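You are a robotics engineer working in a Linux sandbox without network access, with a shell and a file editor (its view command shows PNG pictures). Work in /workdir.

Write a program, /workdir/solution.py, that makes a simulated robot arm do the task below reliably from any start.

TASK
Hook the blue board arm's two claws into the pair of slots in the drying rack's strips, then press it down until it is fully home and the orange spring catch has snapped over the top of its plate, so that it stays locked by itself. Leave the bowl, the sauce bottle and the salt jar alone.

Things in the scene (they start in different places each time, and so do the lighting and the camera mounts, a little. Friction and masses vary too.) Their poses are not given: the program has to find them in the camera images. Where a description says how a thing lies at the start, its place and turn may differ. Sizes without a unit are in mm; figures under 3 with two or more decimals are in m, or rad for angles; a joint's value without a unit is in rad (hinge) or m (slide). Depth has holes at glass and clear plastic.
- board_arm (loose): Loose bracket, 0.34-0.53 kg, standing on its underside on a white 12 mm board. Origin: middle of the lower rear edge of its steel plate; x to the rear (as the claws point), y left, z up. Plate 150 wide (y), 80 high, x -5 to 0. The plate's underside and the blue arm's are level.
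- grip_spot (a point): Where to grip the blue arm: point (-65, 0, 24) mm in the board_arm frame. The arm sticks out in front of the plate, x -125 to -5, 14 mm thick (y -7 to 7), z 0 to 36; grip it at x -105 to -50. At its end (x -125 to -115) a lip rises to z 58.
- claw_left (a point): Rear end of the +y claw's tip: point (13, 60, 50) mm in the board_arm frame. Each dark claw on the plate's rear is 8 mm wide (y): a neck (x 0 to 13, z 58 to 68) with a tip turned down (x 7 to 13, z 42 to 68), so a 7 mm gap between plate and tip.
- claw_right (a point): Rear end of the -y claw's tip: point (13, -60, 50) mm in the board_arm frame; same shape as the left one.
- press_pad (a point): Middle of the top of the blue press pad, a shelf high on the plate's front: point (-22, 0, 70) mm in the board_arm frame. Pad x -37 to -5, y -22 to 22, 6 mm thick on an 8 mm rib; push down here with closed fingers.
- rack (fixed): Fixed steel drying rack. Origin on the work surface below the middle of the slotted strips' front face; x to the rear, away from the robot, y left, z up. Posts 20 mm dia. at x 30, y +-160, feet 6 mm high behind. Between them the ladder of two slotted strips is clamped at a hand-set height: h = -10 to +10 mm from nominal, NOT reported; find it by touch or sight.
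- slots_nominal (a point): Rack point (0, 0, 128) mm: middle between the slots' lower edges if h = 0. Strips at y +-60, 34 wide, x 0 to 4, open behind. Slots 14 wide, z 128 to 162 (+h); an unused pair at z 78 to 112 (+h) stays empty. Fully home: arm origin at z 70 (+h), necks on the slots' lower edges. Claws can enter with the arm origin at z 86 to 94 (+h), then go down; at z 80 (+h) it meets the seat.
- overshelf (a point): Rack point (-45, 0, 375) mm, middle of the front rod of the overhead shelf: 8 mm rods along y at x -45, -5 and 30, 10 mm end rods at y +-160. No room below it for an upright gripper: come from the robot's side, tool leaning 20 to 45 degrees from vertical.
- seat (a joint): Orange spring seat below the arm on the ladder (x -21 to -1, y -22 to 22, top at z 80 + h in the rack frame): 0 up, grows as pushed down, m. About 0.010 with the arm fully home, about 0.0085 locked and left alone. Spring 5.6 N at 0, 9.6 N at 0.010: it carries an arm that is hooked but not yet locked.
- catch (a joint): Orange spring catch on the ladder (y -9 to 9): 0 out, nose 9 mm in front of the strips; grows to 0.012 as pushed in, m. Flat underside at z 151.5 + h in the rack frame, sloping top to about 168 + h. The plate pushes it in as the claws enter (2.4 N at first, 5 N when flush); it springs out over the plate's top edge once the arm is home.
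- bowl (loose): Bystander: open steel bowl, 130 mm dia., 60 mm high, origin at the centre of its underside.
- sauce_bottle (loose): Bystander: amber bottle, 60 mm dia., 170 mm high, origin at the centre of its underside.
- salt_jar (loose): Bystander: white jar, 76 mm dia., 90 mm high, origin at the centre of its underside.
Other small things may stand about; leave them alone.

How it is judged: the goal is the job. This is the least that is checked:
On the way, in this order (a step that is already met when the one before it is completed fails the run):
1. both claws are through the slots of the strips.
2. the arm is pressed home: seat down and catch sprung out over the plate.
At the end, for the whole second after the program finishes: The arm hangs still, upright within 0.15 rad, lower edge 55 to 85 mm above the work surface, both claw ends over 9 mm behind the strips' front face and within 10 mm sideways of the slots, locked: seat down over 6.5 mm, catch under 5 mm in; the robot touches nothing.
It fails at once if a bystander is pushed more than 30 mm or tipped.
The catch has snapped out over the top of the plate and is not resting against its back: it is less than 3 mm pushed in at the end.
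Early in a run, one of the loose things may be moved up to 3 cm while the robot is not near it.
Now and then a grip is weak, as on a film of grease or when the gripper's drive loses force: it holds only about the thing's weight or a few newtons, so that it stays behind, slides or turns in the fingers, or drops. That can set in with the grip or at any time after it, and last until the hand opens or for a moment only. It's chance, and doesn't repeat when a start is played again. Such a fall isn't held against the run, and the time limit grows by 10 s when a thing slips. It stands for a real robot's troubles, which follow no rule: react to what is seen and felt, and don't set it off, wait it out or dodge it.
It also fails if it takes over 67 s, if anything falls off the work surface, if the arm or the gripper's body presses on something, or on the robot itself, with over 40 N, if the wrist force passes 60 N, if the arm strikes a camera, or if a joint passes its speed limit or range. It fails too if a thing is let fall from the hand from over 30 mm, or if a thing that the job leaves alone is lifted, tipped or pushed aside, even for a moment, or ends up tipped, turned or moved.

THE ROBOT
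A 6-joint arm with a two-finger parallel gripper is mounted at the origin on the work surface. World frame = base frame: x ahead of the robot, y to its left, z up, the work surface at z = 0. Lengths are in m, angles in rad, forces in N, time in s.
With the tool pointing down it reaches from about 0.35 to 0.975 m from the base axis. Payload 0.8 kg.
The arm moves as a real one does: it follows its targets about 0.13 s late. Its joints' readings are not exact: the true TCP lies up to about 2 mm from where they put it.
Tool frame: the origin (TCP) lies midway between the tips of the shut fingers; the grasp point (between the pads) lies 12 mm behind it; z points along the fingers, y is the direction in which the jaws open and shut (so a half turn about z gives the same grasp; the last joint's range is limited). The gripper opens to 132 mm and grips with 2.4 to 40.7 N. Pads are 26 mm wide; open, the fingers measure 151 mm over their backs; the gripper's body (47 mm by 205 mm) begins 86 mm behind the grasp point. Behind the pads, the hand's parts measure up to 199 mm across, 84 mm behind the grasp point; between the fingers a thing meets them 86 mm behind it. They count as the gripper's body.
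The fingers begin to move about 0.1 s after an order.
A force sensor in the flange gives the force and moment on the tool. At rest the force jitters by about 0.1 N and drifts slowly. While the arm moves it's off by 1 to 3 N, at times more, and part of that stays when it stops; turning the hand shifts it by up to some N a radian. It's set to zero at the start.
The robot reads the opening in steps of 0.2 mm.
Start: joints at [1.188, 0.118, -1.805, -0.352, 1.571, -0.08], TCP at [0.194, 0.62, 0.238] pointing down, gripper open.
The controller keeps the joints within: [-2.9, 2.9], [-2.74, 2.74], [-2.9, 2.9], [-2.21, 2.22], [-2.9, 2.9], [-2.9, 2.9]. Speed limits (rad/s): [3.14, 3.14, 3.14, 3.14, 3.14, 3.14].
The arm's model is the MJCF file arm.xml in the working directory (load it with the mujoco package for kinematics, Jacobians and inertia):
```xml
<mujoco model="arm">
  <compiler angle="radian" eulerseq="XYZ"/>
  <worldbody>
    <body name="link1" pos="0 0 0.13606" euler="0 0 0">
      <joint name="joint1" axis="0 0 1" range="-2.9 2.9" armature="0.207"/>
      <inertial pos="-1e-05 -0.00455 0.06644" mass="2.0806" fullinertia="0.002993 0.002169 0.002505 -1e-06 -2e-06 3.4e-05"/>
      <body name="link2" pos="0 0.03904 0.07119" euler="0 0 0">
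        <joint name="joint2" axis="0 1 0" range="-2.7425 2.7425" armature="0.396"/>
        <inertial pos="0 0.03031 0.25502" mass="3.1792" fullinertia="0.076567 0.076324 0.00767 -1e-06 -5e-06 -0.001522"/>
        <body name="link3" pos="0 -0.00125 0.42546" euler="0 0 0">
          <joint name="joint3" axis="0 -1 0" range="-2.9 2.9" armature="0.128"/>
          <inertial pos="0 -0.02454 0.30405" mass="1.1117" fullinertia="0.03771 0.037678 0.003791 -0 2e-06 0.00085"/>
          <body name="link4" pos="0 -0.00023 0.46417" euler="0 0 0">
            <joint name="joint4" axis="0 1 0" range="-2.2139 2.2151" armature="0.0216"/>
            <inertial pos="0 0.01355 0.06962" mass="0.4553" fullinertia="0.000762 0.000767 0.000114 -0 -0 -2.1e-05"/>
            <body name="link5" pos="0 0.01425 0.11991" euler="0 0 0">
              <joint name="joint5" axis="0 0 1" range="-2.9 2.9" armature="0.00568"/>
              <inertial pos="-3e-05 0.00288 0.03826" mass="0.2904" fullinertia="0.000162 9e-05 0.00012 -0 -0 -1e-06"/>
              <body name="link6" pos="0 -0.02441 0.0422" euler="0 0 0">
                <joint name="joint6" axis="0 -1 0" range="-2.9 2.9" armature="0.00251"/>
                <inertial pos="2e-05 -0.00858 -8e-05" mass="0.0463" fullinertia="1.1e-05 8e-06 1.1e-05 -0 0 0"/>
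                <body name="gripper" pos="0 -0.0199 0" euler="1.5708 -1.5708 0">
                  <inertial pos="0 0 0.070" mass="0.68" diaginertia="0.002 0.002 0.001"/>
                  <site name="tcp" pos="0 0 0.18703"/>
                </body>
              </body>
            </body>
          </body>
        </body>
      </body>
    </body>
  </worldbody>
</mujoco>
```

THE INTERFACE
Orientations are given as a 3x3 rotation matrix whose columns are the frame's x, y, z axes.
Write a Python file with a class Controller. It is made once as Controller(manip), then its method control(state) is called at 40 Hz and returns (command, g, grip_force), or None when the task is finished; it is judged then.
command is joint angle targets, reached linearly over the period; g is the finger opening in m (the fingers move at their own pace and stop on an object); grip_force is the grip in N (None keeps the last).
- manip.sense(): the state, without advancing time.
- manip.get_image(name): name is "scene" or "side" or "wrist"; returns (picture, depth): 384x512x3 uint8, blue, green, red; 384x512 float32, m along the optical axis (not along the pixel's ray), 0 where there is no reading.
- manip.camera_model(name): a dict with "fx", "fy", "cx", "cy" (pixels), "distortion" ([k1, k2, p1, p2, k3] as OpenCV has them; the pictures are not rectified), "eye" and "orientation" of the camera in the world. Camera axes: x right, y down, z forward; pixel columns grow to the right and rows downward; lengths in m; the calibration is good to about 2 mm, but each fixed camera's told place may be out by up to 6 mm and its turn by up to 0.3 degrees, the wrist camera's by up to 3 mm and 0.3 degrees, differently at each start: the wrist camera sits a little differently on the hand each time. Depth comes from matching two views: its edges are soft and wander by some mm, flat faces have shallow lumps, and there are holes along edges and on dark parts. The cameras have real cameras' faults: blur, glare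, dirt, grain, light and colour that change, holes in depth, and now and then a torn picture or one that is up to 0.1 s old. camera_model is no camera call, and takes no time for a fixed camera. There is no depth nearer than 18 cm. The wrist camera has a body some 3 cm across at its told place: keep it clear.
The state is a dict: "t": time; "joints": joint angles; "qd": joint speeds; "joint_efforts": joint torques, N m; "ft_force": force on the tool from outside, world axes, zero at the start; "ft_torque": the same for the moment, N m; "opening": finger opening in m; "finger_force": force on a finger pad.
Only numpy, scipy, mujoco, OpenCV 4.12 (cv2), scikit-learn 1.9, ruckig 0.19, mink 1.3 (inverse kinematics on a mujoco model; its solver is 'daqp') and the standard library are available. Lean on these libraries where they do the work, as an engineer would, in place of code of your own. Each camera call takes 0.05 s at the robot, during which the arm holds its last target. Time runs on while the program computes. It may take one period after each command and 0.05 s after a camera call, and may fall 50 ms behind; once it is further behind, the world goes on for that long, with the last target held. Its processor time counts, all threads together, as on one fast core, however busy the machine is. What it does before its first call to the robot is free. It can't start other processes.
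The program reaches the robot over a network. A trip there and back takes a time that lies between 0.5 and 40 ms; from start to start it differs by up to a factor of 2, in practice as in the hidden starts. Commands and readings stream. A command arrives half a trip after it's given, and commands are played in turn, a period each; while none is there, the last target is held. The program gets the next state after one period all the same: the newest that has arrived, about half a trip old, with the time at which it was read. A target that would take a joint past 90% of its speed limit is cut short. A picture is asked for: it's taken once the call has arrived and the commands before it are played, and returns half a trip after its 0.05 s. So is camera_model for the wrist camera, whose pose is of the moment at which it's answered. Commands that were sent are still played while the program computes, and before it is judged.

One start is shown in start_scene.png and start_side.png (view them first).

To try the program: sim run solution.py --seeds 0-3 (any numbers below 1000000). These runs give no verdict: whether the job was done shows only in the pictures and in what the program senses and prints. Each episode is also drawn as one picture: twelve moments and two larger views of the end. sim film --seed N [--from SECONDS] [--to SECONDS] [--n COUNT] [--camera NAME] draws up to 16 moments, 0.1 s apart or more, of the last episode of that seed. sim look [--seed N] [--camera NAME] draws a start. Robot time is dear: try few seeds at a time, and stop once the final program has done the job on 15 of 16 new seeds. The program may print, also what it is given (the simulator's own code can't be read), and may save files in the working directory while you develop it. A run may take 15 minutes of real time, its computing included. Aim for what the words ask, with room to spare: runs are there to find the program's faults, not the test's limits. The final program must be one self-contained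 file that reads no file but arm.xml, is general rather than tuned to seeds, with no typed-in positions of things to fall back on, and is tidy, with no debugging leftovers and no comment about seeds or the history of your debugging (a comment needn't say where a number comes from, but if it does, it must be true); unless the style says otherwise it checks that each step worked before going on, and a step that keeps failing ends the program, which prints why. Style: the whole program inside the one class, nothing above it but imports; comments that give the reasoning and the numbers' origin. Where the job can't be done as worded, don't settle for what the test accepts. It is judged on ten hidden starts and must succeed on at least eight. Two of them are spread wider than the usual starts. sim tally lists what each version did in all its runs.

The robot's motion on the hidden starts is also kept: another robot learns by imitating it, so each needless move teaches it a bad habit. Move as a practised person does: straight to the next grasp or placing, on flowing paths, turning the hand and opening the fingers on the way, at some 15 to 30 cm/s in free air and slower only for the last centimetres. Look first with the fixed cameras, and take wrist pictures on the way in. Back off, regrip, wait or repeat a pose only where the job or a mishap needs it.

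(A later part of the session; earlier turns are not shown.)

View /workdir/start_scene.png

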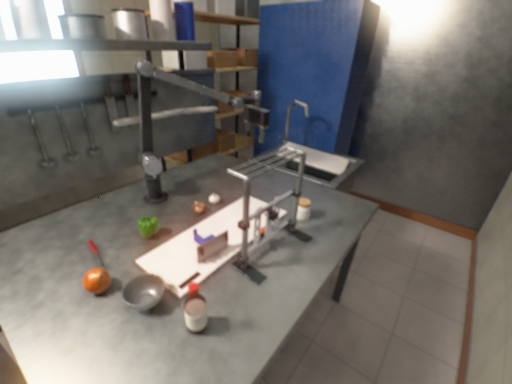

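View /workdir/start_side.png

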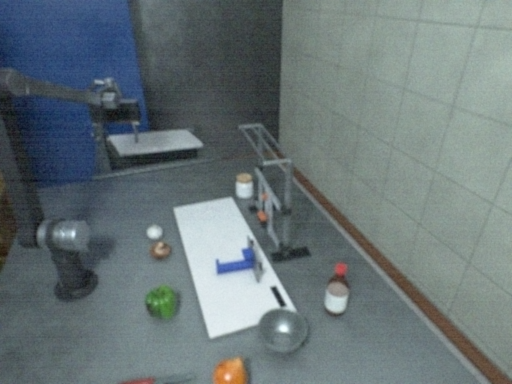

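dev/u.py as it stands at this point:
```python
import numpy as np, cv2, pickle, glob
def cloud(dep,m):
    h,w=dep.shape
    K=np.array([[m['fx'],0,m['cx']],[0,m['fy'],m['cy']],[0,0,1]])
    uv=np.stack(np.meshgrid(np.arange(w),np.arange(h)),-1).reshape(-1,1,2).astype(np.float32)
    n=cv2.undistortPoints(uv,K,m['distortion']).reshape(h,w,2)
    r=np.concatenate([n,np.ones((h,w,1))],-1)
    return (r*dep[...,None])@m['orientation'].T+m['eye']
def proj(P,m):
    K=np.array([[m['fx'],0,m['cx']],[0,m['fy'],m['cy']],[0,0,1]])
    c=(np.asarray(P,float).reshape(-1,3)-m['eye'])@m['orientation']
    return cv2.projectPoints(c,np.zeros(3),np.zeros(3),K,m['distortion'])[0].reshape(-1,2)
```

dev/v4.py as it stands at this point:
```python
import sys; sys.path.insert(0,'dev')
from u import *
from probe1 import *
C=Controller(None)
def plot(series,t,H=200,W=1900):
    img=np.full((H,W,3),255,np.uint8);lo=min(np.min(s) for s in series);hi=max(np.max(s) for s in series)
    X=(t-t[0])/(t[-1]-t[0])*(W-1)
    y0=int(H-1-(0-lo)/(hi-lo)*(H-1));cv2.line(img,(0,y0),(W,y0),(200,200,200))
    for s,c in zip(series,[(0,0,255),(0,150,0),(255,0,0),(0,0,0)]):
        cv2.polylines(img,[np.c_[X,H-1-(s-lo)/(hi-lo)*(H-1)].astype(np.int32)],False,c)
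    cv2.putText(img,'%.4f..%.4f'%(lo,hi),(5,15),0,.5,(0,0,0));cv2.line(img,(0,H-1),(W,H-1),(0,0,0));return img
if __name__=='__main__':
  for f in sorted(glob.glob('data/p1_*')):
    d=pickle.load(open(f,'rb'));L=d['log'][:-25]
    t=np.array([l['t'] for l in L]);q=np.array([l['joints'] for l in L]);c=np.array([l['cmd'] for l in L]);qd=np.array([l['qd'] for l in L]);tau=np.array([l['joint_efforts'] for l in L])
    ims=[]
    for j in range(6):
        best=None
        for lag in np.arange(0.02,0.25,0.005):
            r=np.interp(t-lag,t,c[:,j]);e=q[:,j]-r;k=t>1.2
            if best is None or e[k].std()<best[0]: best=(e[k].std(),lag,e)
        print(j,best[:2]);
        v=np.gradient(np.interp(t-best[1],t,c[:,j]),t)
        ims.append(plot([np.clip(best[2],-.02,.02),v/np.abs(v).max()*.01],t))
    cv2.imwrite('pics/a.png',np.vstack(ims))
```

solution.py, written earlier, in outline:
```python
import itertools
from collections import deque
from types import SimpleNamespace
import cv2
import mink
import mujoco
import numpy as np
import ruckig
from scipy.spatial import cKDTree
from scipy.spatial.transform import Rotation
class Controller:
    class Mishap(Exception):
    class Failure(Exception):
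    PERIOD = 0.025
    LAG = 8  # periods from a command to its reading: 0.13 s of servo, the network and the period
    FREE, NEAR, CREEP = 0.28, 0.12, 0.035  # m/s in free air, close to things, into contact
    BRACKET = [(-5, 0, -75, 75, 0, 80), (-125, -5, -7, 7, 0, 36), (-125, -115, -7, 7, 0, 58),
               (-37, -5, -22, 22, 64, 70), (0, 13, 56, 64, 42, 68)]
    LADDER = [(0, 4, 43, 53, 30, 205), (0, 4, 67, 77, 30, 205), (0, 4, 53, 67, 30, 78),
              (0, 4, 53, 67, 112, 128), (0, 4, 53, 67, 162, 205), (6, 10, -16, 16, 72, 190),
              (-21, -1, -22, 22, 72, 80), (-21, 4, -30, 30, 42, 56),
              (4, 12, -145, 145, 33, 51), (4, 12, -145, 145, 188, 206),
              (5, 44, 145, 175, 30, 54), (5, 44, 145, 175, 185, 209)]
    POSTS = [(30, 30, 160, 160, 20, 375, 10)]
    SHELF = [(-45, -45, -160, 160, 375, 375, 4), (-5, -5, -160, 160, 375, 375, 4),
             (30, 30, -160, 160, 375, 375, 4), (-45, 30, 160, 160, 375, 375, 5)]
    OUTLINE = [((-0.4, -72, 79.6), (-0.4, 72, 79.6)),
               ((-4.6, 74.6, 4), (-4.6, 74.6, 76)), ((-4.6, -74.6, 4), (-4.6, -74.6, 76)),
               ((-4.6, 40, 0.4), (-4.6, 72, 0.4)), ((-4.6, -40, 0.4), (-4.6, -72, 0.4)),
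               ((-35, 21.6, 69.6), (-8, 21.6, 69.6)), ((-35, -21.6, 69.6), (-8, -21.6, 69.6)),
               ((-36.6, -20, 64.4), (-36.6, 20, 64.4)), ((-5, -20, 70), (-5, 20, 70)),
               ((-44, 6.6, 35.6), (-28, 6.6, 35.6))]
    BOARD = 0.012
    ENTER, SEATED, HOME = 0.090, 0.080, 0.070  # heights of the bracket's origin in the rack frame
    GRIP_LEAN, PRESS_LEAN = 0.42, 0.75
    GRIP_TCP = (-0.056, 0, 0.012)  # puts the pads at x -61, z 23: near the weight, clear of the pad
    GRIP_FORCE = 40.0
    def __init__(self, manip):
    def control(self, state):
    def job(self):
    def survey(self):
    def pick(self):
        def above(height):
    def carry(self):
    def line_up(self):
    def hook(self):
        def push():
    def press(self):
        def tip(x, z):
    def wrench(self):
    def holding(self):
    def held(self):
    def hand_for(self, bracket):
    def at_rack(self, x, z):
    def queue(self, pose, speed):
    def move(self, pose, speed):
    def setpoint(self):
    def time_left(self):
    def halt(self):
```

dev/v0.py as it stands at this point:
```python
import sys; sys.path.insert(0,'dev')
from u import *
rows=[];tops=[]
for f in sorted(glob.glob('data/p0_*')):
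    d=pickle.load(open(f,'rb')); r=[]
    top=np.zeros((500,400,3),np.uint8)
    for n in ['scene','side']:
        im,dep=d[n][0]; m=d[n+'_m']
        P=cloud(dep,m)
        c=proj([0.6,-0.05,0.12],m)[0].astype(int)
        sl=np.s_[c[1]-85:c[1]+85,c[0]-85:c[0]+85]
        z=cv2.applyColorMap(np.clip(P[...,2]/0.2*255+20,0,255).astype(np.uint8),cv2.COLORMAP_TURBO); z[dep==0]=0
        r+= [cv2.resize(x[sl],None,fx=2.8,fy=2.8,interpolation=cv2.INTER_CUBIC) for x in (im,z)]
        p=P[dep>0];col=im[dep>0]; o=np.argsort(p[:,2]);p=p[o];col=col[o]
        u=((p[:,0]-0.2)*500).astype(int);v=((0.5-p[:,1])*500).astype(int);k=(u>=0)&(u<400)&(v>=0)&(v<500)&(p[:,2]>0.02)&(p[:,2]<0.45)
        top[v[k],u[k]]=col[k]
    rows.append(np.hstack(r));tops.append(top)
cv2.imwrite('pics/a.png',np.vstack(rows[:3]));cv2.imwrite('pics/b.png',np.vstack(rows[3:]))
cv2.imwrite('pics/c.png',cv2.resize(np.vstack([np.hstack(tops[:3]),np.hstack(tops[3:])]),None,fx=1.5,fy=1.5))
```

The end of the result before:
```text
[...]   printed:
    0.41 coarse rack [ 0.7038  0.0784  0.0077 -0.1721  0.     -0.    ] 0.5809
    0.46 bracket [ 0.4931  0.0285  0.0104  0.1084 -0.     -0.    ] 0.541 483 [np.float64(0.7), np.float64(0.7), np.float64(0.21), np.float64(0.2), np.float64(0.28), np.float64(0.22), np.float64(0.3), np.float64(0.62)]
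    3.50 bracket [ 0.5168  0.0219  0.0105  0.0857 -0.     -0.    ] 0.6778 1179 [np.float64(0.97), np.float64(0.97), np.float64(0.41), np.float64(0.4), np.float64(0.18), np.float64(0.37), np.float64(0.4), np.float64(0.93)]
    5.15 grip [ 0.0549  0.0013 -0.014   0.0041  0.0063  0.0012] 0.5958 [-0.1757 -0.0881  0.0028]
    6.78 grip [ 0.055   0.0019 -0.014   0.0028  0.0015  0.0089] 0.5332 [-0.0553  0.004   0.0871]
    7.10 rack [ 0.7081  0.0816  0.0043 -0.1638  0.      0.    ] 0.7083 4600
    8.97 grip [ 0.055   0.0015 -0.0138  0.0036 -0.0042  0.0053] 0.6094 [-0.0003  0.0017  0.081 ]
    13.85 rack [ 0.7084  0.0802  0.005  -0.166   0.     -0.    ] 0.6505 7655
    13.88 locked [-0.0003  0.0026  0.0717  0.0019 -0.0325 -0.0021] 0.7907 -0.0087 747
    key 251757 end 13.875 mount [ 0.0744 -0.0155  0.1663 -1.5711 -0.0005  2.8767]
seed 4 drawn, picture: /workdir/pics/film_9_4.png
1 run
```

```bash
cd /workdir; cat > dev/show.py <<'E'
import sys; sys.path.insert(0,'dev');sys.path.insert(0,'.')
from u import *
from v4 import plot
from solution import Controller as C
from types import SimpleNamespace as NS
import os
np.set_printoptions(precision=1,suppress=True,linewidth=200)
def load(key=None):
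    f='data/r_%s.pkl'%key if key else max(glob.glob('data/r_*'),key=os.path.getmtime)
    return pickle.load(open(f,'rb'))
def trace(d,t0,t1,n=4):
    L=d['log']
    for i,l in enumerate(L):
        if t0<=l['t']<=t1 and i%n==0:
            R=l['rack'] if l['rack'] is not None else np.eye(4);k=max(i-1,0)
            v=np.linalg.norm(l['hand'][:3]-L[k]['hand'][:3])/max(l['t']-L[k]['t'],1e-3)
            print('%.2f'%l['t'],'set',C.local(R,l['set'][:3])*1000,'is',C.local(R,l['hand'][:3])*1000,'v%3d'%(v*1000),'F',l['ft_force']@R[:3,:3],'M',np.round(l['ft_torque']@R[:3,:3]*100).astype(int),'o%.1f f%.0f'%(l['opening']*1000,l['finger_force']),'cpu%d'%(l['cpu']*1000),l['ph'][1:2])
def sheet(d,name='pics/a.png',sel=None):
    ims=[]
    for s in d['shots'][2:] if sel is None else [d['shots'][i] for i in sel]:
        im=s['picture'].copy();cv2.putText(im,'%.2f'%s['t'],(5,375),0,.7,(0,0,255),2);ims.append(im)
    ims+=[ims[0]*0]*(-len(ims)%3)
    cv2.imwrite(name,np.vstack([np.hstack(ims[i:i+3]) for i in range(0,len(ims),3)]))
if __name__=='__main__':
    d=load(sys.argv[1] if len(sys.argv)>1 and sys.argv[1]!='-' else None)
    if len(sys.argv)>2: trace(d,float(sys.argv[2]),float(sys.argv[3]),int(sys.argv[4]) if len(sys.argv)>4 else 4)
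    sheet(d)
E
python dev/show.py - 0 15
```

View /workdir/pics/film_9_4.png

View /workdir/pics/a.png

```text
0.00 set [191.6 612.4 228.6] is [191.6 612.4 228.6] v  0 F [0. 0. 0.] M [0 0 1] o132.4 f0 cpu1064 ['survey:124']
0.41 set [-596.1  438.4  220.9] is [-596.2  438.3  220.8] v 37 F [-0.1  0.7  0.4] M [ 1 -1  1] o132.4 f0 cpu28 ['survey:126']
0.51 set [-596.   438.1  220.8] is [-596.4  436.4  218.8] v 65 F [ 0.3  0.4 -0.3] M [-1  0  1] o132.0 f0 cpu0 ['pick:138']
0.61 set [-594.3  435.3  220.6] is [-596.6  435.4  217.5] v 27 F [ 0.5 -0.2 -0.6] M [-1  0  0] o131.2 f0 cpu0 ['pick:138']
0.71 set [-589.1  426.8  219.9] is [-596.4  435.8  219. ] v 14 F [-0.3  0.9 -0.8] M [2 1 0] o116.2 f0 cpu0 ['pick:138']
0.81 set [-579.9  411.4  218.6] is [-597.1  432.6  218.8] v 46 F [0.8 0.7 0.3] M [4 0 1] o96.2 f0 cpu2 ['pick:138']
0.91 set [-567.1  390.3  216.8] is [-594.8  423.8  219. ] v137 F [-1.   2.2 -0.6] M [ 4 15  0] o78.9 f0 cpu0 ['pick:138']
1.01 set [-552.8  366.6  214.8] is [-580.2  406.7  217.8] v237 F [-0.2  0.9 -1.2] M [0 1 0] o75.5 f0 cpu2 ['pick:138']
1.11 set [-538.4  342.7  212.7] is [-567.8  385.8  216.3] v248 F [ 0.4  1.1 -0. ] M [-2  2 -2] o75.0 f0 cpu0 ['pick:138']
1.21 set [-524.   318.8  210.7] is [-554.5  363.   214.7] v286 F [-0.6  0.2 -0.8] M [-2  3  1] o75.0 f0 cpu0 ['pick:138']
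1.31 set [-509.6  294.9  208.7] is [-538.9  338.9  212.9] v287 F [-0.5  1.9 -1.2] M [-2  3  0] o75.0 f0 cpu1 ['pick:138']
1.41 set [-495.1  271.   206.6] is [-523.8  314.8  211.1] v282 F [ 0.9  0.8 -1.5] M [-4  3  0] o75.0 f0 cpu0 ['pick:138']
1.51 set [-480.7  247.1  204.6] is [-509.4  291.   209.2] v279 F [-0.2  0.9 -2.9] M [-3  5  0] o75.0 f0 cpu0 ['pick:138']
1.61 set [-466.3  223.2  202.6] is [-494.9  267.2  207.3] v280 F [-0.7 -0.5 -0.6] M [-6  4  1] o75.0 f0 cpu0 ['pick:138']
1.71 set [-451.9  199.3  200.5] is [-480.4  243.3  205.4] v279 F [-1.2  0.7 -1.1] M [-4  9 -1] o75.0 f0 cpu1 ['pick:138']
1.81 set [-437.4  175.3  198.5] is [-465.9  219.5  203.5] v280 F [ 0.1  2.  -1.1] M [-5  9 -1] o75.0 f0 cpu1 ['pick:138']
1.91 set [-423.   151.4  196.5] is [-451.3  195.6  201.5] v281 F [ 0.   1.6 -1.5] M [-4 12  0] o75.0 f0 cpu0 ['pick:138']
2.01 set [-408.6  127.5  194.4] is [-436.6  171.6  199.5] v280 F [-1.2  0.9  0.2] M [-7 11 -1] o75.0 f0 cpu0 ['pick:138']
2.11 set [-394.2  103.6  192.4] is [-422.2  147.9  197.5] v279 F [-1.6  1.6 -0.4] M [-6 12 -1] o75.0 f0 cpu1 ['pick:138']
2.21 set [-379.8   79.7  190.4] is [-407.7  124.1  195.5] v280 F [-2.1  2.   0.1] M [-5 14 -1] o75.0 f0 cpu2 ['pick:138']
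2.31 set [-365.3   55.8  188.3] is [-393.1  100.1  193.4] v282 F [-1.6  3.5 -1.4] M [-5 15  0] o75.0 f0 cpu0 ['pick:138']
2.41 set [-350.9   31.9  186.3] is [-378.4   76.   191.4] v277 F [-1.5  1.9 -2.2] M [-5 16 -1] o75.0 f0 cpu0 ['pick:138']
2.51 set [-336.5    8.   184.3] is [-363.9   52.2  189.4] v281 F [-1.7  1.3 -1.5] M [-2 20  0] o75.0 f0 cpu0 ['pick:138']
2.61 set [-322.1  -16.   182.2] is [-349.4   28.5  187.3] v279 F [-1.4  1.9 -0.5] M [-4 19  1] o75.0 f0 cpu1 ['pick:138']
2.71 set [-307.6  -39.9  180.2] is [-334.9    4.6  185.3] v278 F [-0.8  2.4 -2.1] M [-2 23  1] o75.0 f0 cpu0 ['pick:138']
2.81 set [-293.5  -63.2  177.6] is [-320.5  -19.4  184. ] v280 F [-1.7  2.5 -1.3] M [-2 21  0] o75.0 f0 cpu0 ['pick:142']
2.91 set [-281.1  -82.9  171.3] is [-305.6  -43.   183.2] v279 F [-1.2  3.9  0. ] M [-1 22  0] o75.0 f0 cpu1 ['pick:142']
3.01 set [-272.   -96.1  160.2] is [-291.5  -66.2  180. ] v272 F [-1.4  4.1 -1.7] M [-1 25  0] o75.0 f0 cpu0 ['pick:142']
3.11 set [-266.8 -102.6  147.7] is [-278.3  -89.3  173.1] v283 F [-1.3  2.2 -1.2] M [-6 22 -4] o75.0 f0 cpu2 ['pick:142']
3.21 set [-264.5 -104.   135.6] is [-270.9  -97.7  161.7] v159 F [ 0.6  4.5 -0.8] M [ 5 26  4] o75.0 f0 cpu0 ['pick:142']
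3.31 set [-263.3 -103.8  123.7] is [-265.9 -106.2  149.5] v122 F [ 0.1  2.4 -0.3] M [ 1 25  1] o75.0 f0 cpu0 ['pick:143']
3.50 set [-262.2 -103.4  111.8] is [-263.2 -107.9  127.3] v 93 F [-0.8  3.4 -2.1] M [ 0 30  1] o75.0 f0 cpu8 ['pick:154']
3.60 set [-259.8 -103.2  100.4] is [-260.7 -106.8  123.9] v 54 F [ 0.   3.9 -0.5] M [ 3 22  3] o75.0 f0 cpu0 ['pick:154']
3.70 set [-253.4 -103.2   92.8] is [-259.9 -105.6  113.5] v135 F [-1.4  3.1 -1.2] M [ 0 31  2] o75.0 f0 cpu0 ['pick:154']
3.80 set [-245.1 -103.5   90.8] is [-257.3 -104.5  102.8] v 99 F [-0.9  3.  -0.9] M [ 1 24  2] o75.0 f0 cpu0 ['pick:156']
3.90 set [-238.3 -103.8   89.8] is [-256.1 -105.2   91. ] v109 F [-2.2  3.1 -3.6] M [ 2 34  2] o75.0 f0 cpu0 ['pick:156']
4.00 set [-235.4 -103.8   83.9] is [-248.3 -105.4   89.5] v100 F [-1.2  2.  -2.2] M [ 0 27  2] o75.0 f0 cpu0 ['pick:156']
4.10 set [-234.3 -103.5   73.2] is [-240.8 -105.1   88.4] v 66 F [-1.   2.9 -1.9] M [ 1 25  2] o75.0 f0 cpu0 ['pick:156']
4.20 set [-233.1 -103.2   61.2] is [-237.4 -105.1   81.7] v 91 F [-0.3  2.8 -1.3] M [ 3 23  2] o75.0 f0 cpu0 ['pick:156']
4.30 set [-232.  -102.9   49.3] is [-236.  -105.3   70.9] v113 F [-0.3  2.7 -2.8] M [-1 25  1] o75.0 f0 cpu0 ['pick:156']
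4.40 set [-230.8 -102.6   37.3] is [-234.5 -105.3   59.5] v116 F [-1.3  3.1 -1. ] M [ 1 26  2] o75.0 f0 cpu1 ['pick:158']
4.50 set [-229.7 -102.3   26. ] is [-233.  -105.    47.9] v116 F [-0.6  3.4 -1.6] M [ 3 26  1] o74.2 f0 cpu0 ['pick:158']
4.60 set [-229.  -102.1   18.5] is [-231.5 -104.7   36.3] v116 F [-1.   3.3 -2. ] M [ 2 27  1] o59.1 f0 cpu0 ['pick:158']
4.70 set [-228.8 -102.1   16.4] is [-230.6 -104.6   25.9] v 93 F [-0.5  3.  -1.3] M [ 1 28  1] o43.3 f0 cpu0 ['pick:158']
4.80 set [-228.8 -102.1   16.3] is [-229.8 -105.    19.7] v 42 F [-0.6  2.5 -1.1] M [-1 27  1] o40.3 f0 cpu0 ['pick:159']
4.90 set [-228.8 -102.1   16.3] is [-228.6 -105.7   17.9] v 15 F [-0.4  3.4 -1.7] M [ 2 26  3] o40.0 f0 cpu0 ['pick:162']
5.00 set [-228.8 -102.1   16.3] is [-228.1 -105.7   17.3] v  8 F [-0.9  3.4 -1.4] M [ 0 26  2] o36.6 f0 cpu0 ['pick:162']
5.10 set [-228.8 -102.1   16.3] is [-228.3 -104.    17. ] v  6 F [-1.1  3.6 -1.7] M [ 2 27  1] o19.3 f0 cpu1 ['pick:162']
5.28 set [-228.7 -102.1   16.6] is [-228.4 -103.2   16.9] v  2 F [-1.7  2.1  0.3] M [-1 33  0] o13.8 f40 cpu0 ['carry:177']
5.38 set [-228.6 -102.2   19.8] is [-228.4 -103.1   16.9] v  0 F [-1.6  2.1  0.2] M [-4 32 -3] o13.8 f40 cpu1 ['carry:177']
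5.48 set [-228.2 -102.4   27.5] is [-228.4 -103.    16.9] v  1 F [-0.5  2.1 -0.3] M [-4  7 -6] o13.8 f40 cpu0 ['carry:177']
5.58 set [-227.6 -102.5   36.2] is [-230.4 -102.7   17.6] v 40 F [-0.1  3.8 -4.5] M [-11  54   0] o13.8 f40 cpu0 ['carry:179']
5.68 set [-225.  -100.6   43. ] is [-230.7 -102.5   23.5] v118 F [-1.1  3.5 -6.5] M [-11  84   2] o13.8 f40 cpu1 ['carry:179']
5.78 set [-217.9  -94.6   47.9] is [-227.6 -101.7   34. ] v 67 F [-0.1  2.8 -4.3] M [-11  54  -1] o13.8 f40 cpu0 ['carry:179']
5.88 set [-205.3  -83.6   54.5] is [-229.8  -99.1   35.8] v 36 F [-2.9  2.  -6.9] M [-18  96   0] o13.8 f40 cpu0 ['carry:179']
5.98 set [-187.9  -68.5   63.4] is [-220.9  -92.5   42.3] v178 F [-1.3  1.7 -6.3] M [-15  77  -2] o13.8 f40 cpu0 ['carry:179']
6.08 set [-168.3  -51.6   73.5] is [-207.   -80.6   49.8] v205 F [-1.7  2.8 -6. ] M [-12  80   0] o13.8 f40 cpu0 ['carry:179']
6.18 set [-148.9  -34.8   83.6] is [-189.7  -65.3   60.4] v287 F [-1.9  2.7 -5.9] M [-9 78 -1] o13.8 f40 cpu0 ['carry:179']
6.28 set [-131.6  -19.8   92.5] is [-169.5  -47.5   72.1] v287 F [-2.5  2.5 -5.6] M [-3 72  0] o13.8 f40 cpu2 ['carry:179']
6.38 set [-119.2   -9.1   98.9] is [-151.7  -28.3   81.4] v268 F [ 0.5  3.5 -6.5] M [ 6 72  5] o13.8 f40 cpu1 ['carry:179']
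6.48 set [-112.3   -3.1  102.5] is [-136.5  -11.9   90.1] v229 F [-1.   3.3 -5.8] M [ 4 64  0] o13.8 f40 cpu0 ['carry:181']
6.58 set [-108.9   -1.3  103.6] is [-126.7    2.6   96.2] v158 F [-1.1  4.8 -5.9] M [10 66  3] o13.8 f40 cpu2 ['carry:181']
6.68 set [-105.4   -1.1  103.7] is [-119.9    6.4   99.1] v 79 F [-1.7  4.8 -5.9] M [18 76  6] o13.8 f40 cpu0 ['carry:181']
6.78 set [-101.9   -1.1  103.7] is [-112.8    1.7  100.9] v 65 F [-1.1  3.8 -6.4] M [ 4 71 -5] o13.8 f40 cpu33 ['carry:182']
6.97 set [-98.4  -1.1 103.7] is [-103.9   -2.7  102.5] v 33 F [ 0.2  3.4 -6. ] M [12 74  1] o13.8 f40 cpu9 ['carry:182']
7.08 set [-94.9  -1.1 103.7] is [-101.6   -2.4  102.4] v 32 F [-1.   3.5 -5.7] M [11 78  1] o13.8 f40 cpu7 ['carry:182']
7.17 set [-94.6  -3.9 106.7] is [-102.    -4.3  106.2] v 39 F [-0.8  3.9 -5.8] M [12 74  1] o13.8 f40 cpu0 ['hook:197']
7.28 set [-89.3  -2.5 105.1] is [-98.2  -3.6 106.7] v 39 F [-0.9  3.9 -5.3] M [11 75  1] o13.8 f40 cpu0 ['hook:197']
7.38 set [-84.5  -1.6 104. ] is [-93.7  -3.1 106. ] v 50 F [-1.1  3.6 -6.1] M [ 9 75  0] o13.8 f40 cpu0 ['hook:197']
7.47 set [-80.9  -1.5 103.9] is [-88.7  -1.7 104.6] v 52 F [-0.8  4.1 -5.6] M [11 75  1] o13.8 f40 cpu0 ['hook:197']
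7.58 set [-77.5  -1.6 103.9] is [-84.3  -1.2 103.9] v 41 F [-1.   4.  -5.7] M [13 76  3] o13.8 f40 cpu1 ['hook:208']
7.67 set [-74.2  -1.6 103.9] is [-80.4  -1.5 103.8] v 36 F [-0.6  4.3 -5.9] M [11 77  1] o13.8 f40 cpu0 ['hook:208']
7.78 set [-70.7  -1.6 103.9] is [-77.   -1.6 103.8] v 33 F [-0.6  3.5 -6.3] M [12 76  3] o13.8 f40 cpu0 ['hook:208']
7.88 set [-67.2  -1.6 103.9] is [-73.5  -1.9 103.8] v 35 F [-0.   4.3 -5.9] M [11 75  0] o13.8 f40 cpu1 ['hook:208']
7.97 set [-63.7  -1.6 103.9] is [-70.   -1.9 103.9] v 35 F [-1.1  4.3 -6.6] M [11 75  0] o13.8 f40 cpu0 ['hook:208']
8.07 set [-60.2  -1.6 103.9] is [-66.6  -1.7 103.9] v 34 F [-0.9  3.7 -6.4] M [12 75  3] o13.8 f40 cpu1 ['hook:208']
8.18 set [-56.7  -1.6 103.9] is [-63.6  -1.5 103.5] v 22 F [-3.6  3.2 -5.1] M [ 8 99 -2] o13.8 f40 cpu2 ['hook:208']
8.28 set [-53.3  -1.6 103.9] is [-62.3   0.3 101.6] v 31 F [-3.9  3.4 -5.6] M [  0 115  -9] o13.8 f40 cpu0 ['hook:208']
8.38 set [-52.   -1.6 103.9] is [-59.3   0.7 101.5] v 36 F [-5.8  2.3 -5.7] M [-12 131 -29] o13.8 f40 cpu0 ['hook:208']
8.47 set [-52.   -1.6 103.9] is [-56.    0.6 101.6] v 24 F [-5.9  3.2 -5.7] M [  1 138 -11] o13.8 f40 cpu0 ['hook:210']
8.57 set [-52.1  -1.6 103.2] is [-55.5   0.5 101.4] v  3 F [-7.7  1.6 -5.4] M [-17 151 -28] o13.8 f40 cpu1 ['hook:213']
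8.68 set [-52.3  -1.6 100.2] is [-55.5   0.6 101.3] v  0 F [-8.8  1.6 -4.2] M [-15 156 -24] o13.8 f40 cpu0 ['hook:213']
8.78 set [-52.6  -1.6  96.7] is [-55.4   0.5 100.2] v 22 F [-9.7  1.9 -2.9] M [-18 161 -27] o13.8 f40 cpu1 ['hook:213']
8.88 set [-52.9  -1.6  93.3] is [-55.5   0.5  97.2] v 25 F [-9.9  1.5 -3.3] M [-17 164 -27] o13.8 f40 cpu0 ['hook:214']
8.97 set [-53.   -1.6  91.9] is [-55.3   0.6  94.6] v 27 F [-19.1   0.1   2.9] M [-44 284 -39] o13.8 f40 cpu40 ['press:227']
9.16 set [-53.   -1.6  91.9] is [-55.3   0.6  93.1] v  1 F [-23.7  -1.2   5.7] M [-58 347 -49] o13.8 f40 cpu1 ['press:227']
9.26 set [-53.   -1.6  91.9] is [-47.5   2.6 100.3] v210 F [ 1.5  4.7 -2.3] M [25 23  7] o20.7 f0 cpu0 ['press:229']
9.36 set [-53.1  -1.6  93.2] is [-45.7  -1.3 101.2] v138 F [-0.   3.4 -0.4] M [ 5 29 -1] o30.6 f0 cpu0 ['press:229']
9.46 set [-53.7  -1.4  99.3] is [-44.9  -3.  101. ] v 84 F [-0.7  3.1 -0.4] M [ 6 25 -1] o31.8 f0 cpu0 ['press:229']
9.56 set [-54.6  -1.2 110.1] is [-46.4  -4.9  99.6] v 86 F [-0.1  3.4 -0.7] M [11 28  2] o31.9 f0 cpu0 ['press:229']
9.66 set [-55.6  -1.  122. ] is [-51.   -5.7  99.3] v 67 F [-0.1  3.8 -2.1] M [10 33  1] o32.1 f0 cpu1 ['press:229']
9.76 set [-56.6  -0.8 134. ] is [-51.2  -4.7 110.7] v120 F [-0.7  3.6 -1.6] M [11 28  3] o32.1 f0 cpu1 ['press:229']
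9.86 set [-57.6  -0.5 145.9] is [-52.5  -4.3 121.8] v114 F [-1.1  3.  -1.6] M [10 35  4] o32.1 f0 cpu0 ['press:231']
9.96 set [-58.6  -0.3 157.8] is [-53.4  -3.9 134. ] v124 F [-0.6  2.4 -2.4] M [ 9 34  5] o32.1 f0 cpu0 ['press:231']
10.06 set [-59.5  -0.1 168.1] is [-54.4  -3.5 146. ] v119 F [-1.   3.5 -3.1] M [10 38  6] o24.9 f0 cpu0 ['press:234']
10.16 set [-58.6  -0.  173. ] is [-55.3  -3.2 157.7] v112 F [-1.   3.9 -2.9] M [10 42  5] o6.8 f0 cpu1 ['press:234']
10.26 set [-52.7  -0.  173.2] is [-55.8  -2.7 166.6] v 72 F [-0.8  3.9 -2.6] M [ 7 44  4] o0.8 f0 cpu1 ['press:234']
10.36 set [-42.5  -0.  172.1] is [-55.3  -1.5 171.3] v 43 F [-0.3  4.  -3.8] M [ 9 45  7] o0.5 f0 cpu1 ['press:234']
10.46 set [-31.9   0.  170.7] is [-52.8   0.6 170.9] v 72 F [-1.1  3.6 -3.1] M [ 8 48  5] o0.5 f0 cpu2 ['press:237']
10.56 set [-24.9   0.  167.8] is [-44.1   5.1 171.7] v121 F [ 0.1  3.5 -3.6] M [10 45  6] o0.5 f0 cpu0 ['press:237']
10.66 set [-23.1  -0.  165.1] is [-33.4   4.6 171.1] v125 F [-0.7  3.7 -2.4] M [ 7 41  2] o0.5 f0 cpu0 ['press:237']
10.76 set [-23.    0.  162.6] is [-26.3   0.3 167.5] v 88 F [-0.5  3.5 -2.8] M [ 7 45  5] o0.5 f0 cpu0 ['press:237']
10.86 set [-23.    0.  160.1] is [-22.8  -4.9 164. ] v 66 F [-0.5  4.2 -2.6] M [10 44  3] o0.5 f0 cpu1 ['press:237']
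10.96 set [-23.    0.  157.6] is [-22.4  -3.5 161.8] v105 F [ 0.2  3.9 -1.8] M [11 44  8] o0.5 f0 cpu2 ['press:237']
11.06 set [-23.    0.  155.1] is [-22.4  -2.9 160.1] v  5 F [-1.7  3.8 -0.9] M [ 0 45  0] o0.5 f1 cpu1 ['press:237']
11.16 set [-23.    0.  152.6] is [-22.   -2.7 159.5] v 14 F [-3.8  3.2  1.3] M [ 3 51 -2] o0.5 f2 cpu0 ['press:237']
11.26 set [-23.    0.  150.1] is [-21.9  -2.6 157.9] v  9 F [-3.6  3.2  2.1] M [-7 35 -7] o0.5 f2 cpu0 ['press:237']
11.36 set [-23.    0.  147.6] is [-21.6  -2.6 155.7] v 29 F [-4.8  2.3  2.7] M [-15  38 -14] o0.5 f3 cpu1 ['press:237']
11.46 set [-23.    0.  145.1] is [-21.3  -2.7 152.7] v 28 F [-4.9  2.9  3.5] M [-9 43 -9] o0.5 f3 cpu1 ['press:237']
11.56 set [-23.    0.  142.6] is [-20.9  -2.7 150.9] v 16 F [-2.9  2.8  2.9] M [ -8  -1 -11] o0.5 f3 cpu0 ['press:237']
11.66 set [-23.    0.  140.1] is [-19.3  -2.8 150.5] v  7 F [-4.   4.   4.8] M [3 1 3] o0.5 f5 cpu0 ['press:237']
11.76 set [-23.    0.  137.6] is [-19.3  -3.  150.3] v  1 F [-5.1  2.6  5.6] M [-20   5 -18] o0.5 f5 cpu0 ['press:237']
11.86 set [-23.    0.  135.1] is [-18.7  -3.  150.4] v 10 F [-7.1  2.   7.7] M [-20  12 -17] o0.5 f7 cpu1 ['press:237']
11.96 set [-23.    0.  132.7] is [-18.4  -3.  150.5] v  4 F [-9.2  1.6 10.7] M [-27   1 -24] o0.5 f8 cpu2 ['press:237']
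12.06 set [-23.   0. 132.] is [-17.9  -3.  150.7] v  4 F [-11.3   0.9  12. ] M [-39   0 -37] o0.5 f9 cpu0 ['press:237']
12.16 set [-23.   0. 132.] is [-17.7  -3.  150.7] v  0 F [-12.8   0.8  14. ] M [-46   2 -43] o0.5 f10 cpu0 ['press:239']
12.26 set [-23.   0. 132.] is [-17.7  -3.  150.7] v  0 F [-13.2   1.1  14.2] M [-50   4 -47] o0.5 f10 cpu1 ['press:239']
12.36 set [-23.    0.  132.3] is [-17.7  -3.  150.8] v  0 F [-13.1   0.4  14.2] M [-50   3 -47] o0.5 f10 cpu2 ['press:240']
12.46 set [-23.2   0.  135.6] is [-17.7  -3.  150.8] v  0 F [-12.9   0.5  14.2] M [-50   3 -47] o0.5 f10 cpu0 ['press:240']
12.56 set [-23.7   0.  143.8] is [-17.7  -3.  150.8] v  0 F [-12.9   0.5  13.9] M [-48  -3 -46] o0.5 f10 cpu0 ['press:240']
12.66 set [-24.4   0.  154. ] is [-17.8  -3.  150.8] v  2 F [-7.2  2.   9.7] M [-31 -23 -29] o0.5 f8 cpu1 ['press:241']
12.76 set [-26.6   0.  163.2] is [-18.9  -3.1 150.4] v 19 F [-4.4  3.3  5.1] M [ 3 -4  1] o0.5 f4 cpu0 ['press:241']
12.86 set [-33.    0.  170.5] is [-21.6  -1.3 152. ] v 50 F [ 0.1  3.5 -3.4] M [ 3 44  1] o0.5 f0 cpu0 ['press:241']
12.96 set [-42.3   0.  177.3] is [-26.3   1.8 160.1] v122 F [-0.5  3.4 -2.9] M [ 7 42  4] o0.5 f0 cpu0 ['press:241']
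13.06 set [-51.6   0.  184. ] is [-33.9   1.8 169.1] v120 F [-0.9  3.6 -2.6] M [ 9 43  7] o0.5 f0 cpu0 ['press:242']
13.16 set [-58.    0.  188.6] is [-43.4   1.9 176.5] v121 F [ 0.6  3.5 -3.8] M [ 8 43  5] o0.5 f0 cpu0 ['press:242']
13.26 set [-59.9   0.  189.9] is [-52.    2.1 183.5] v102 F [-0.3  4.7 -2.8] M [ 9 43  5] o0.5 f0 cpu1 ['press:242']
13.36 set [-60.   0. 190.] is [-57.9   3.3 188. ] v 58 F [-1.2  3.9 -2.7] M [ 9 42  6] o0.5 f0 cpu0 ['press:243']
13.46 set [-60.   0. 190.] is [-60.9   5.8 189.3] v 35 F [-0.2  3.8 -2.8] M [ 9 44  5] o0.5 f0 cpu0 ['press:243']
13.56 set [-60.   0. 190.] is [-61.3   4.7 189.6] v 65 F [-0.1  3.6 -2.9] M [ 4 43  2] o0.5 f0 cpu25 ['press:244']
13.75 set [-60.   0. 190.] is [-60.7   2.2 189.7] v  6 F [-0.3  4.  -2.8] M [11 44  7] o0.5 f0 cpu17 ['press:244']
13.85 set [-60.5   1.2 189.3] is [-60.9   2.5 188.9] v 11 F [-0.3  4.3 -2.7] M [10 43  5] o0.5 f0 cpu189 ['press:244']
```

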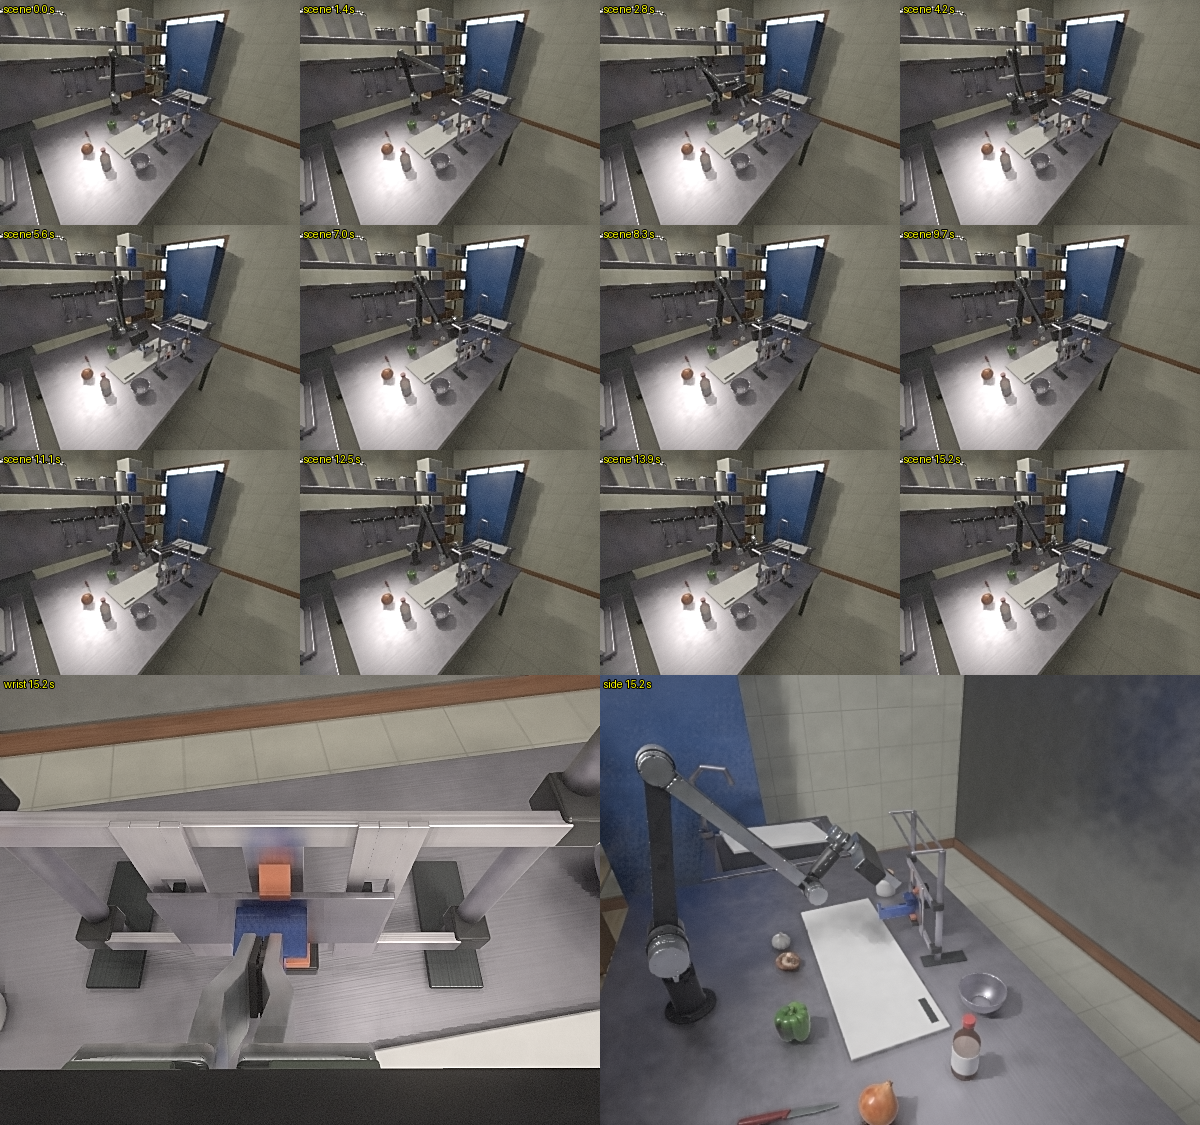

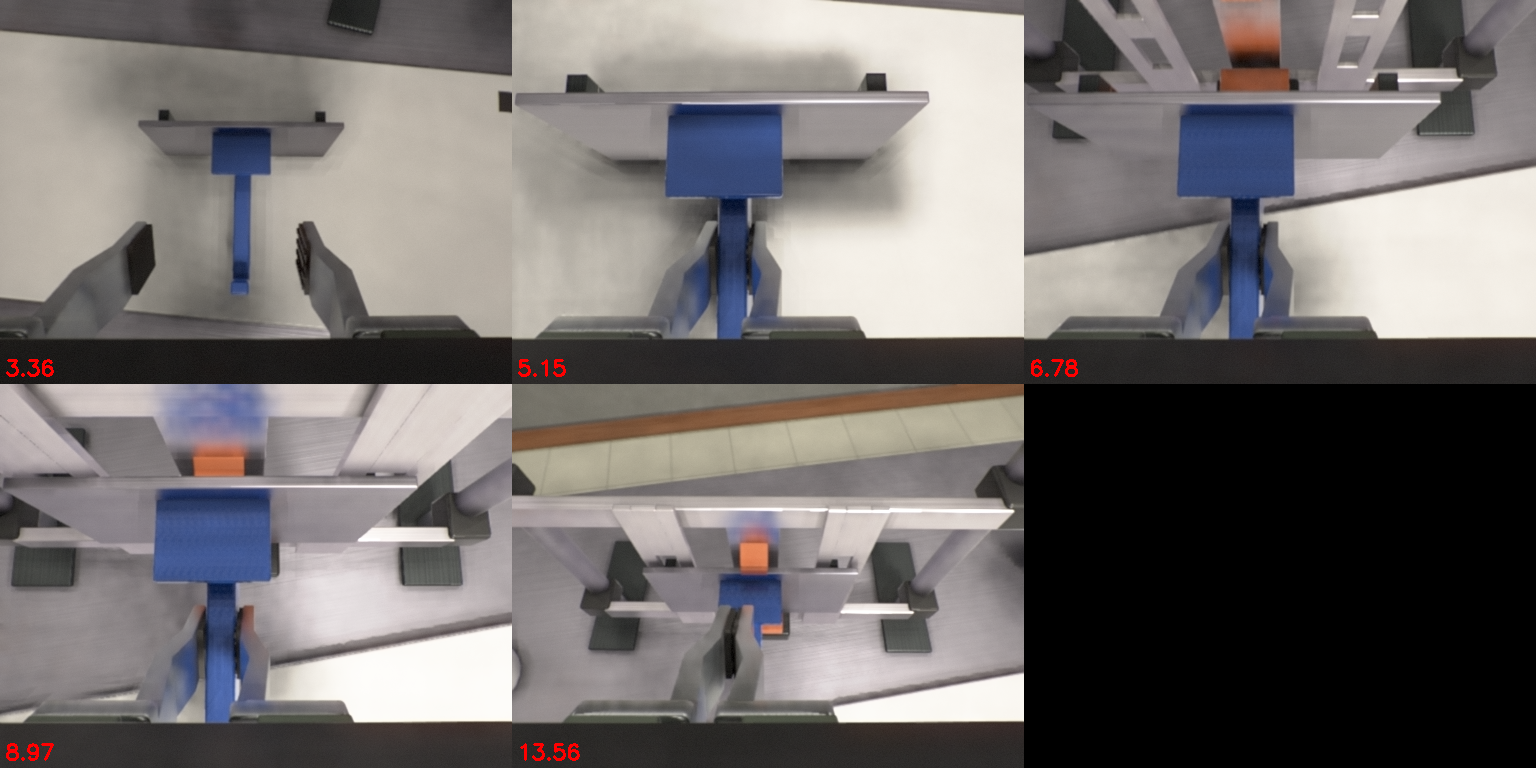

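```bash
cd /workdir; cat > dev/t4.py <<'E'
import sys; sys.path.insert(0,'dev')
from show import *
np.set_printoptions(precision=4)
c=C(None);d=load(sys.argv[1] if len(sys.argv)>1 else None);ims=[]
def mk(s): return NS(picture=s['picture'],depth=s['depth'],camera=s['camera'],hand=s['hand'],lens=NS(matrix=s['K'],distortion=s['dist']))
for s in d['shots'][3:6]:
    sh=mk(s);T=s['hand']@s['grip'];rec=[]
    def adj(*a): rec.append(a); return C.adjust(*a)
    c.adjust=adj
    T,q=c.fit_outline(sh,T);print(q,c.vector(c.pose(pitch=-.42)@np.linalg.inv(s['hand'])@T))
    pose,_,_,p,n,g,w=rec[-1];w=w/w.max()
    a=c.project(sh,c.world(pose,p));b=c.project(sh,c.world(pose,p+n*g[:,None]))
    im=cv2.resize(s['picture'][60:240],None,fx=3.5,fy=3.5,interpolation=cv2.INTER_CUBIC)
    for u,v,k in zip(a,b,w):
        cv2.circle(im,tuple(((u-[0,60])*3.5+1.75).astype(int)),2,(0,0,255),-1);cv2.circle(im,tuple(((v-[0,60])*3.5+1.75).astype(int)),2,(0,255,0) if k>.3 else (0,255,255) if k>0 else (0,0,0),-1)
    ims.append(im)
cv2.imwrite('pics/a.png',np.vstack(ims))
E
python dev/t4.py
```

View /workdir/pics/a.png

```text
0.5957595860150371 [ 0.0549  0.0013 -0.014   0.0041  0.0063  0.0012]
0.5332129144327862 [ 0.055   0.0019 -0.014   0.0028  0.0015  0.0089]
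0.609382198793532 [ 0.055   0.0015 -0.0138  0.0036 -0.0042  0.0053]
```

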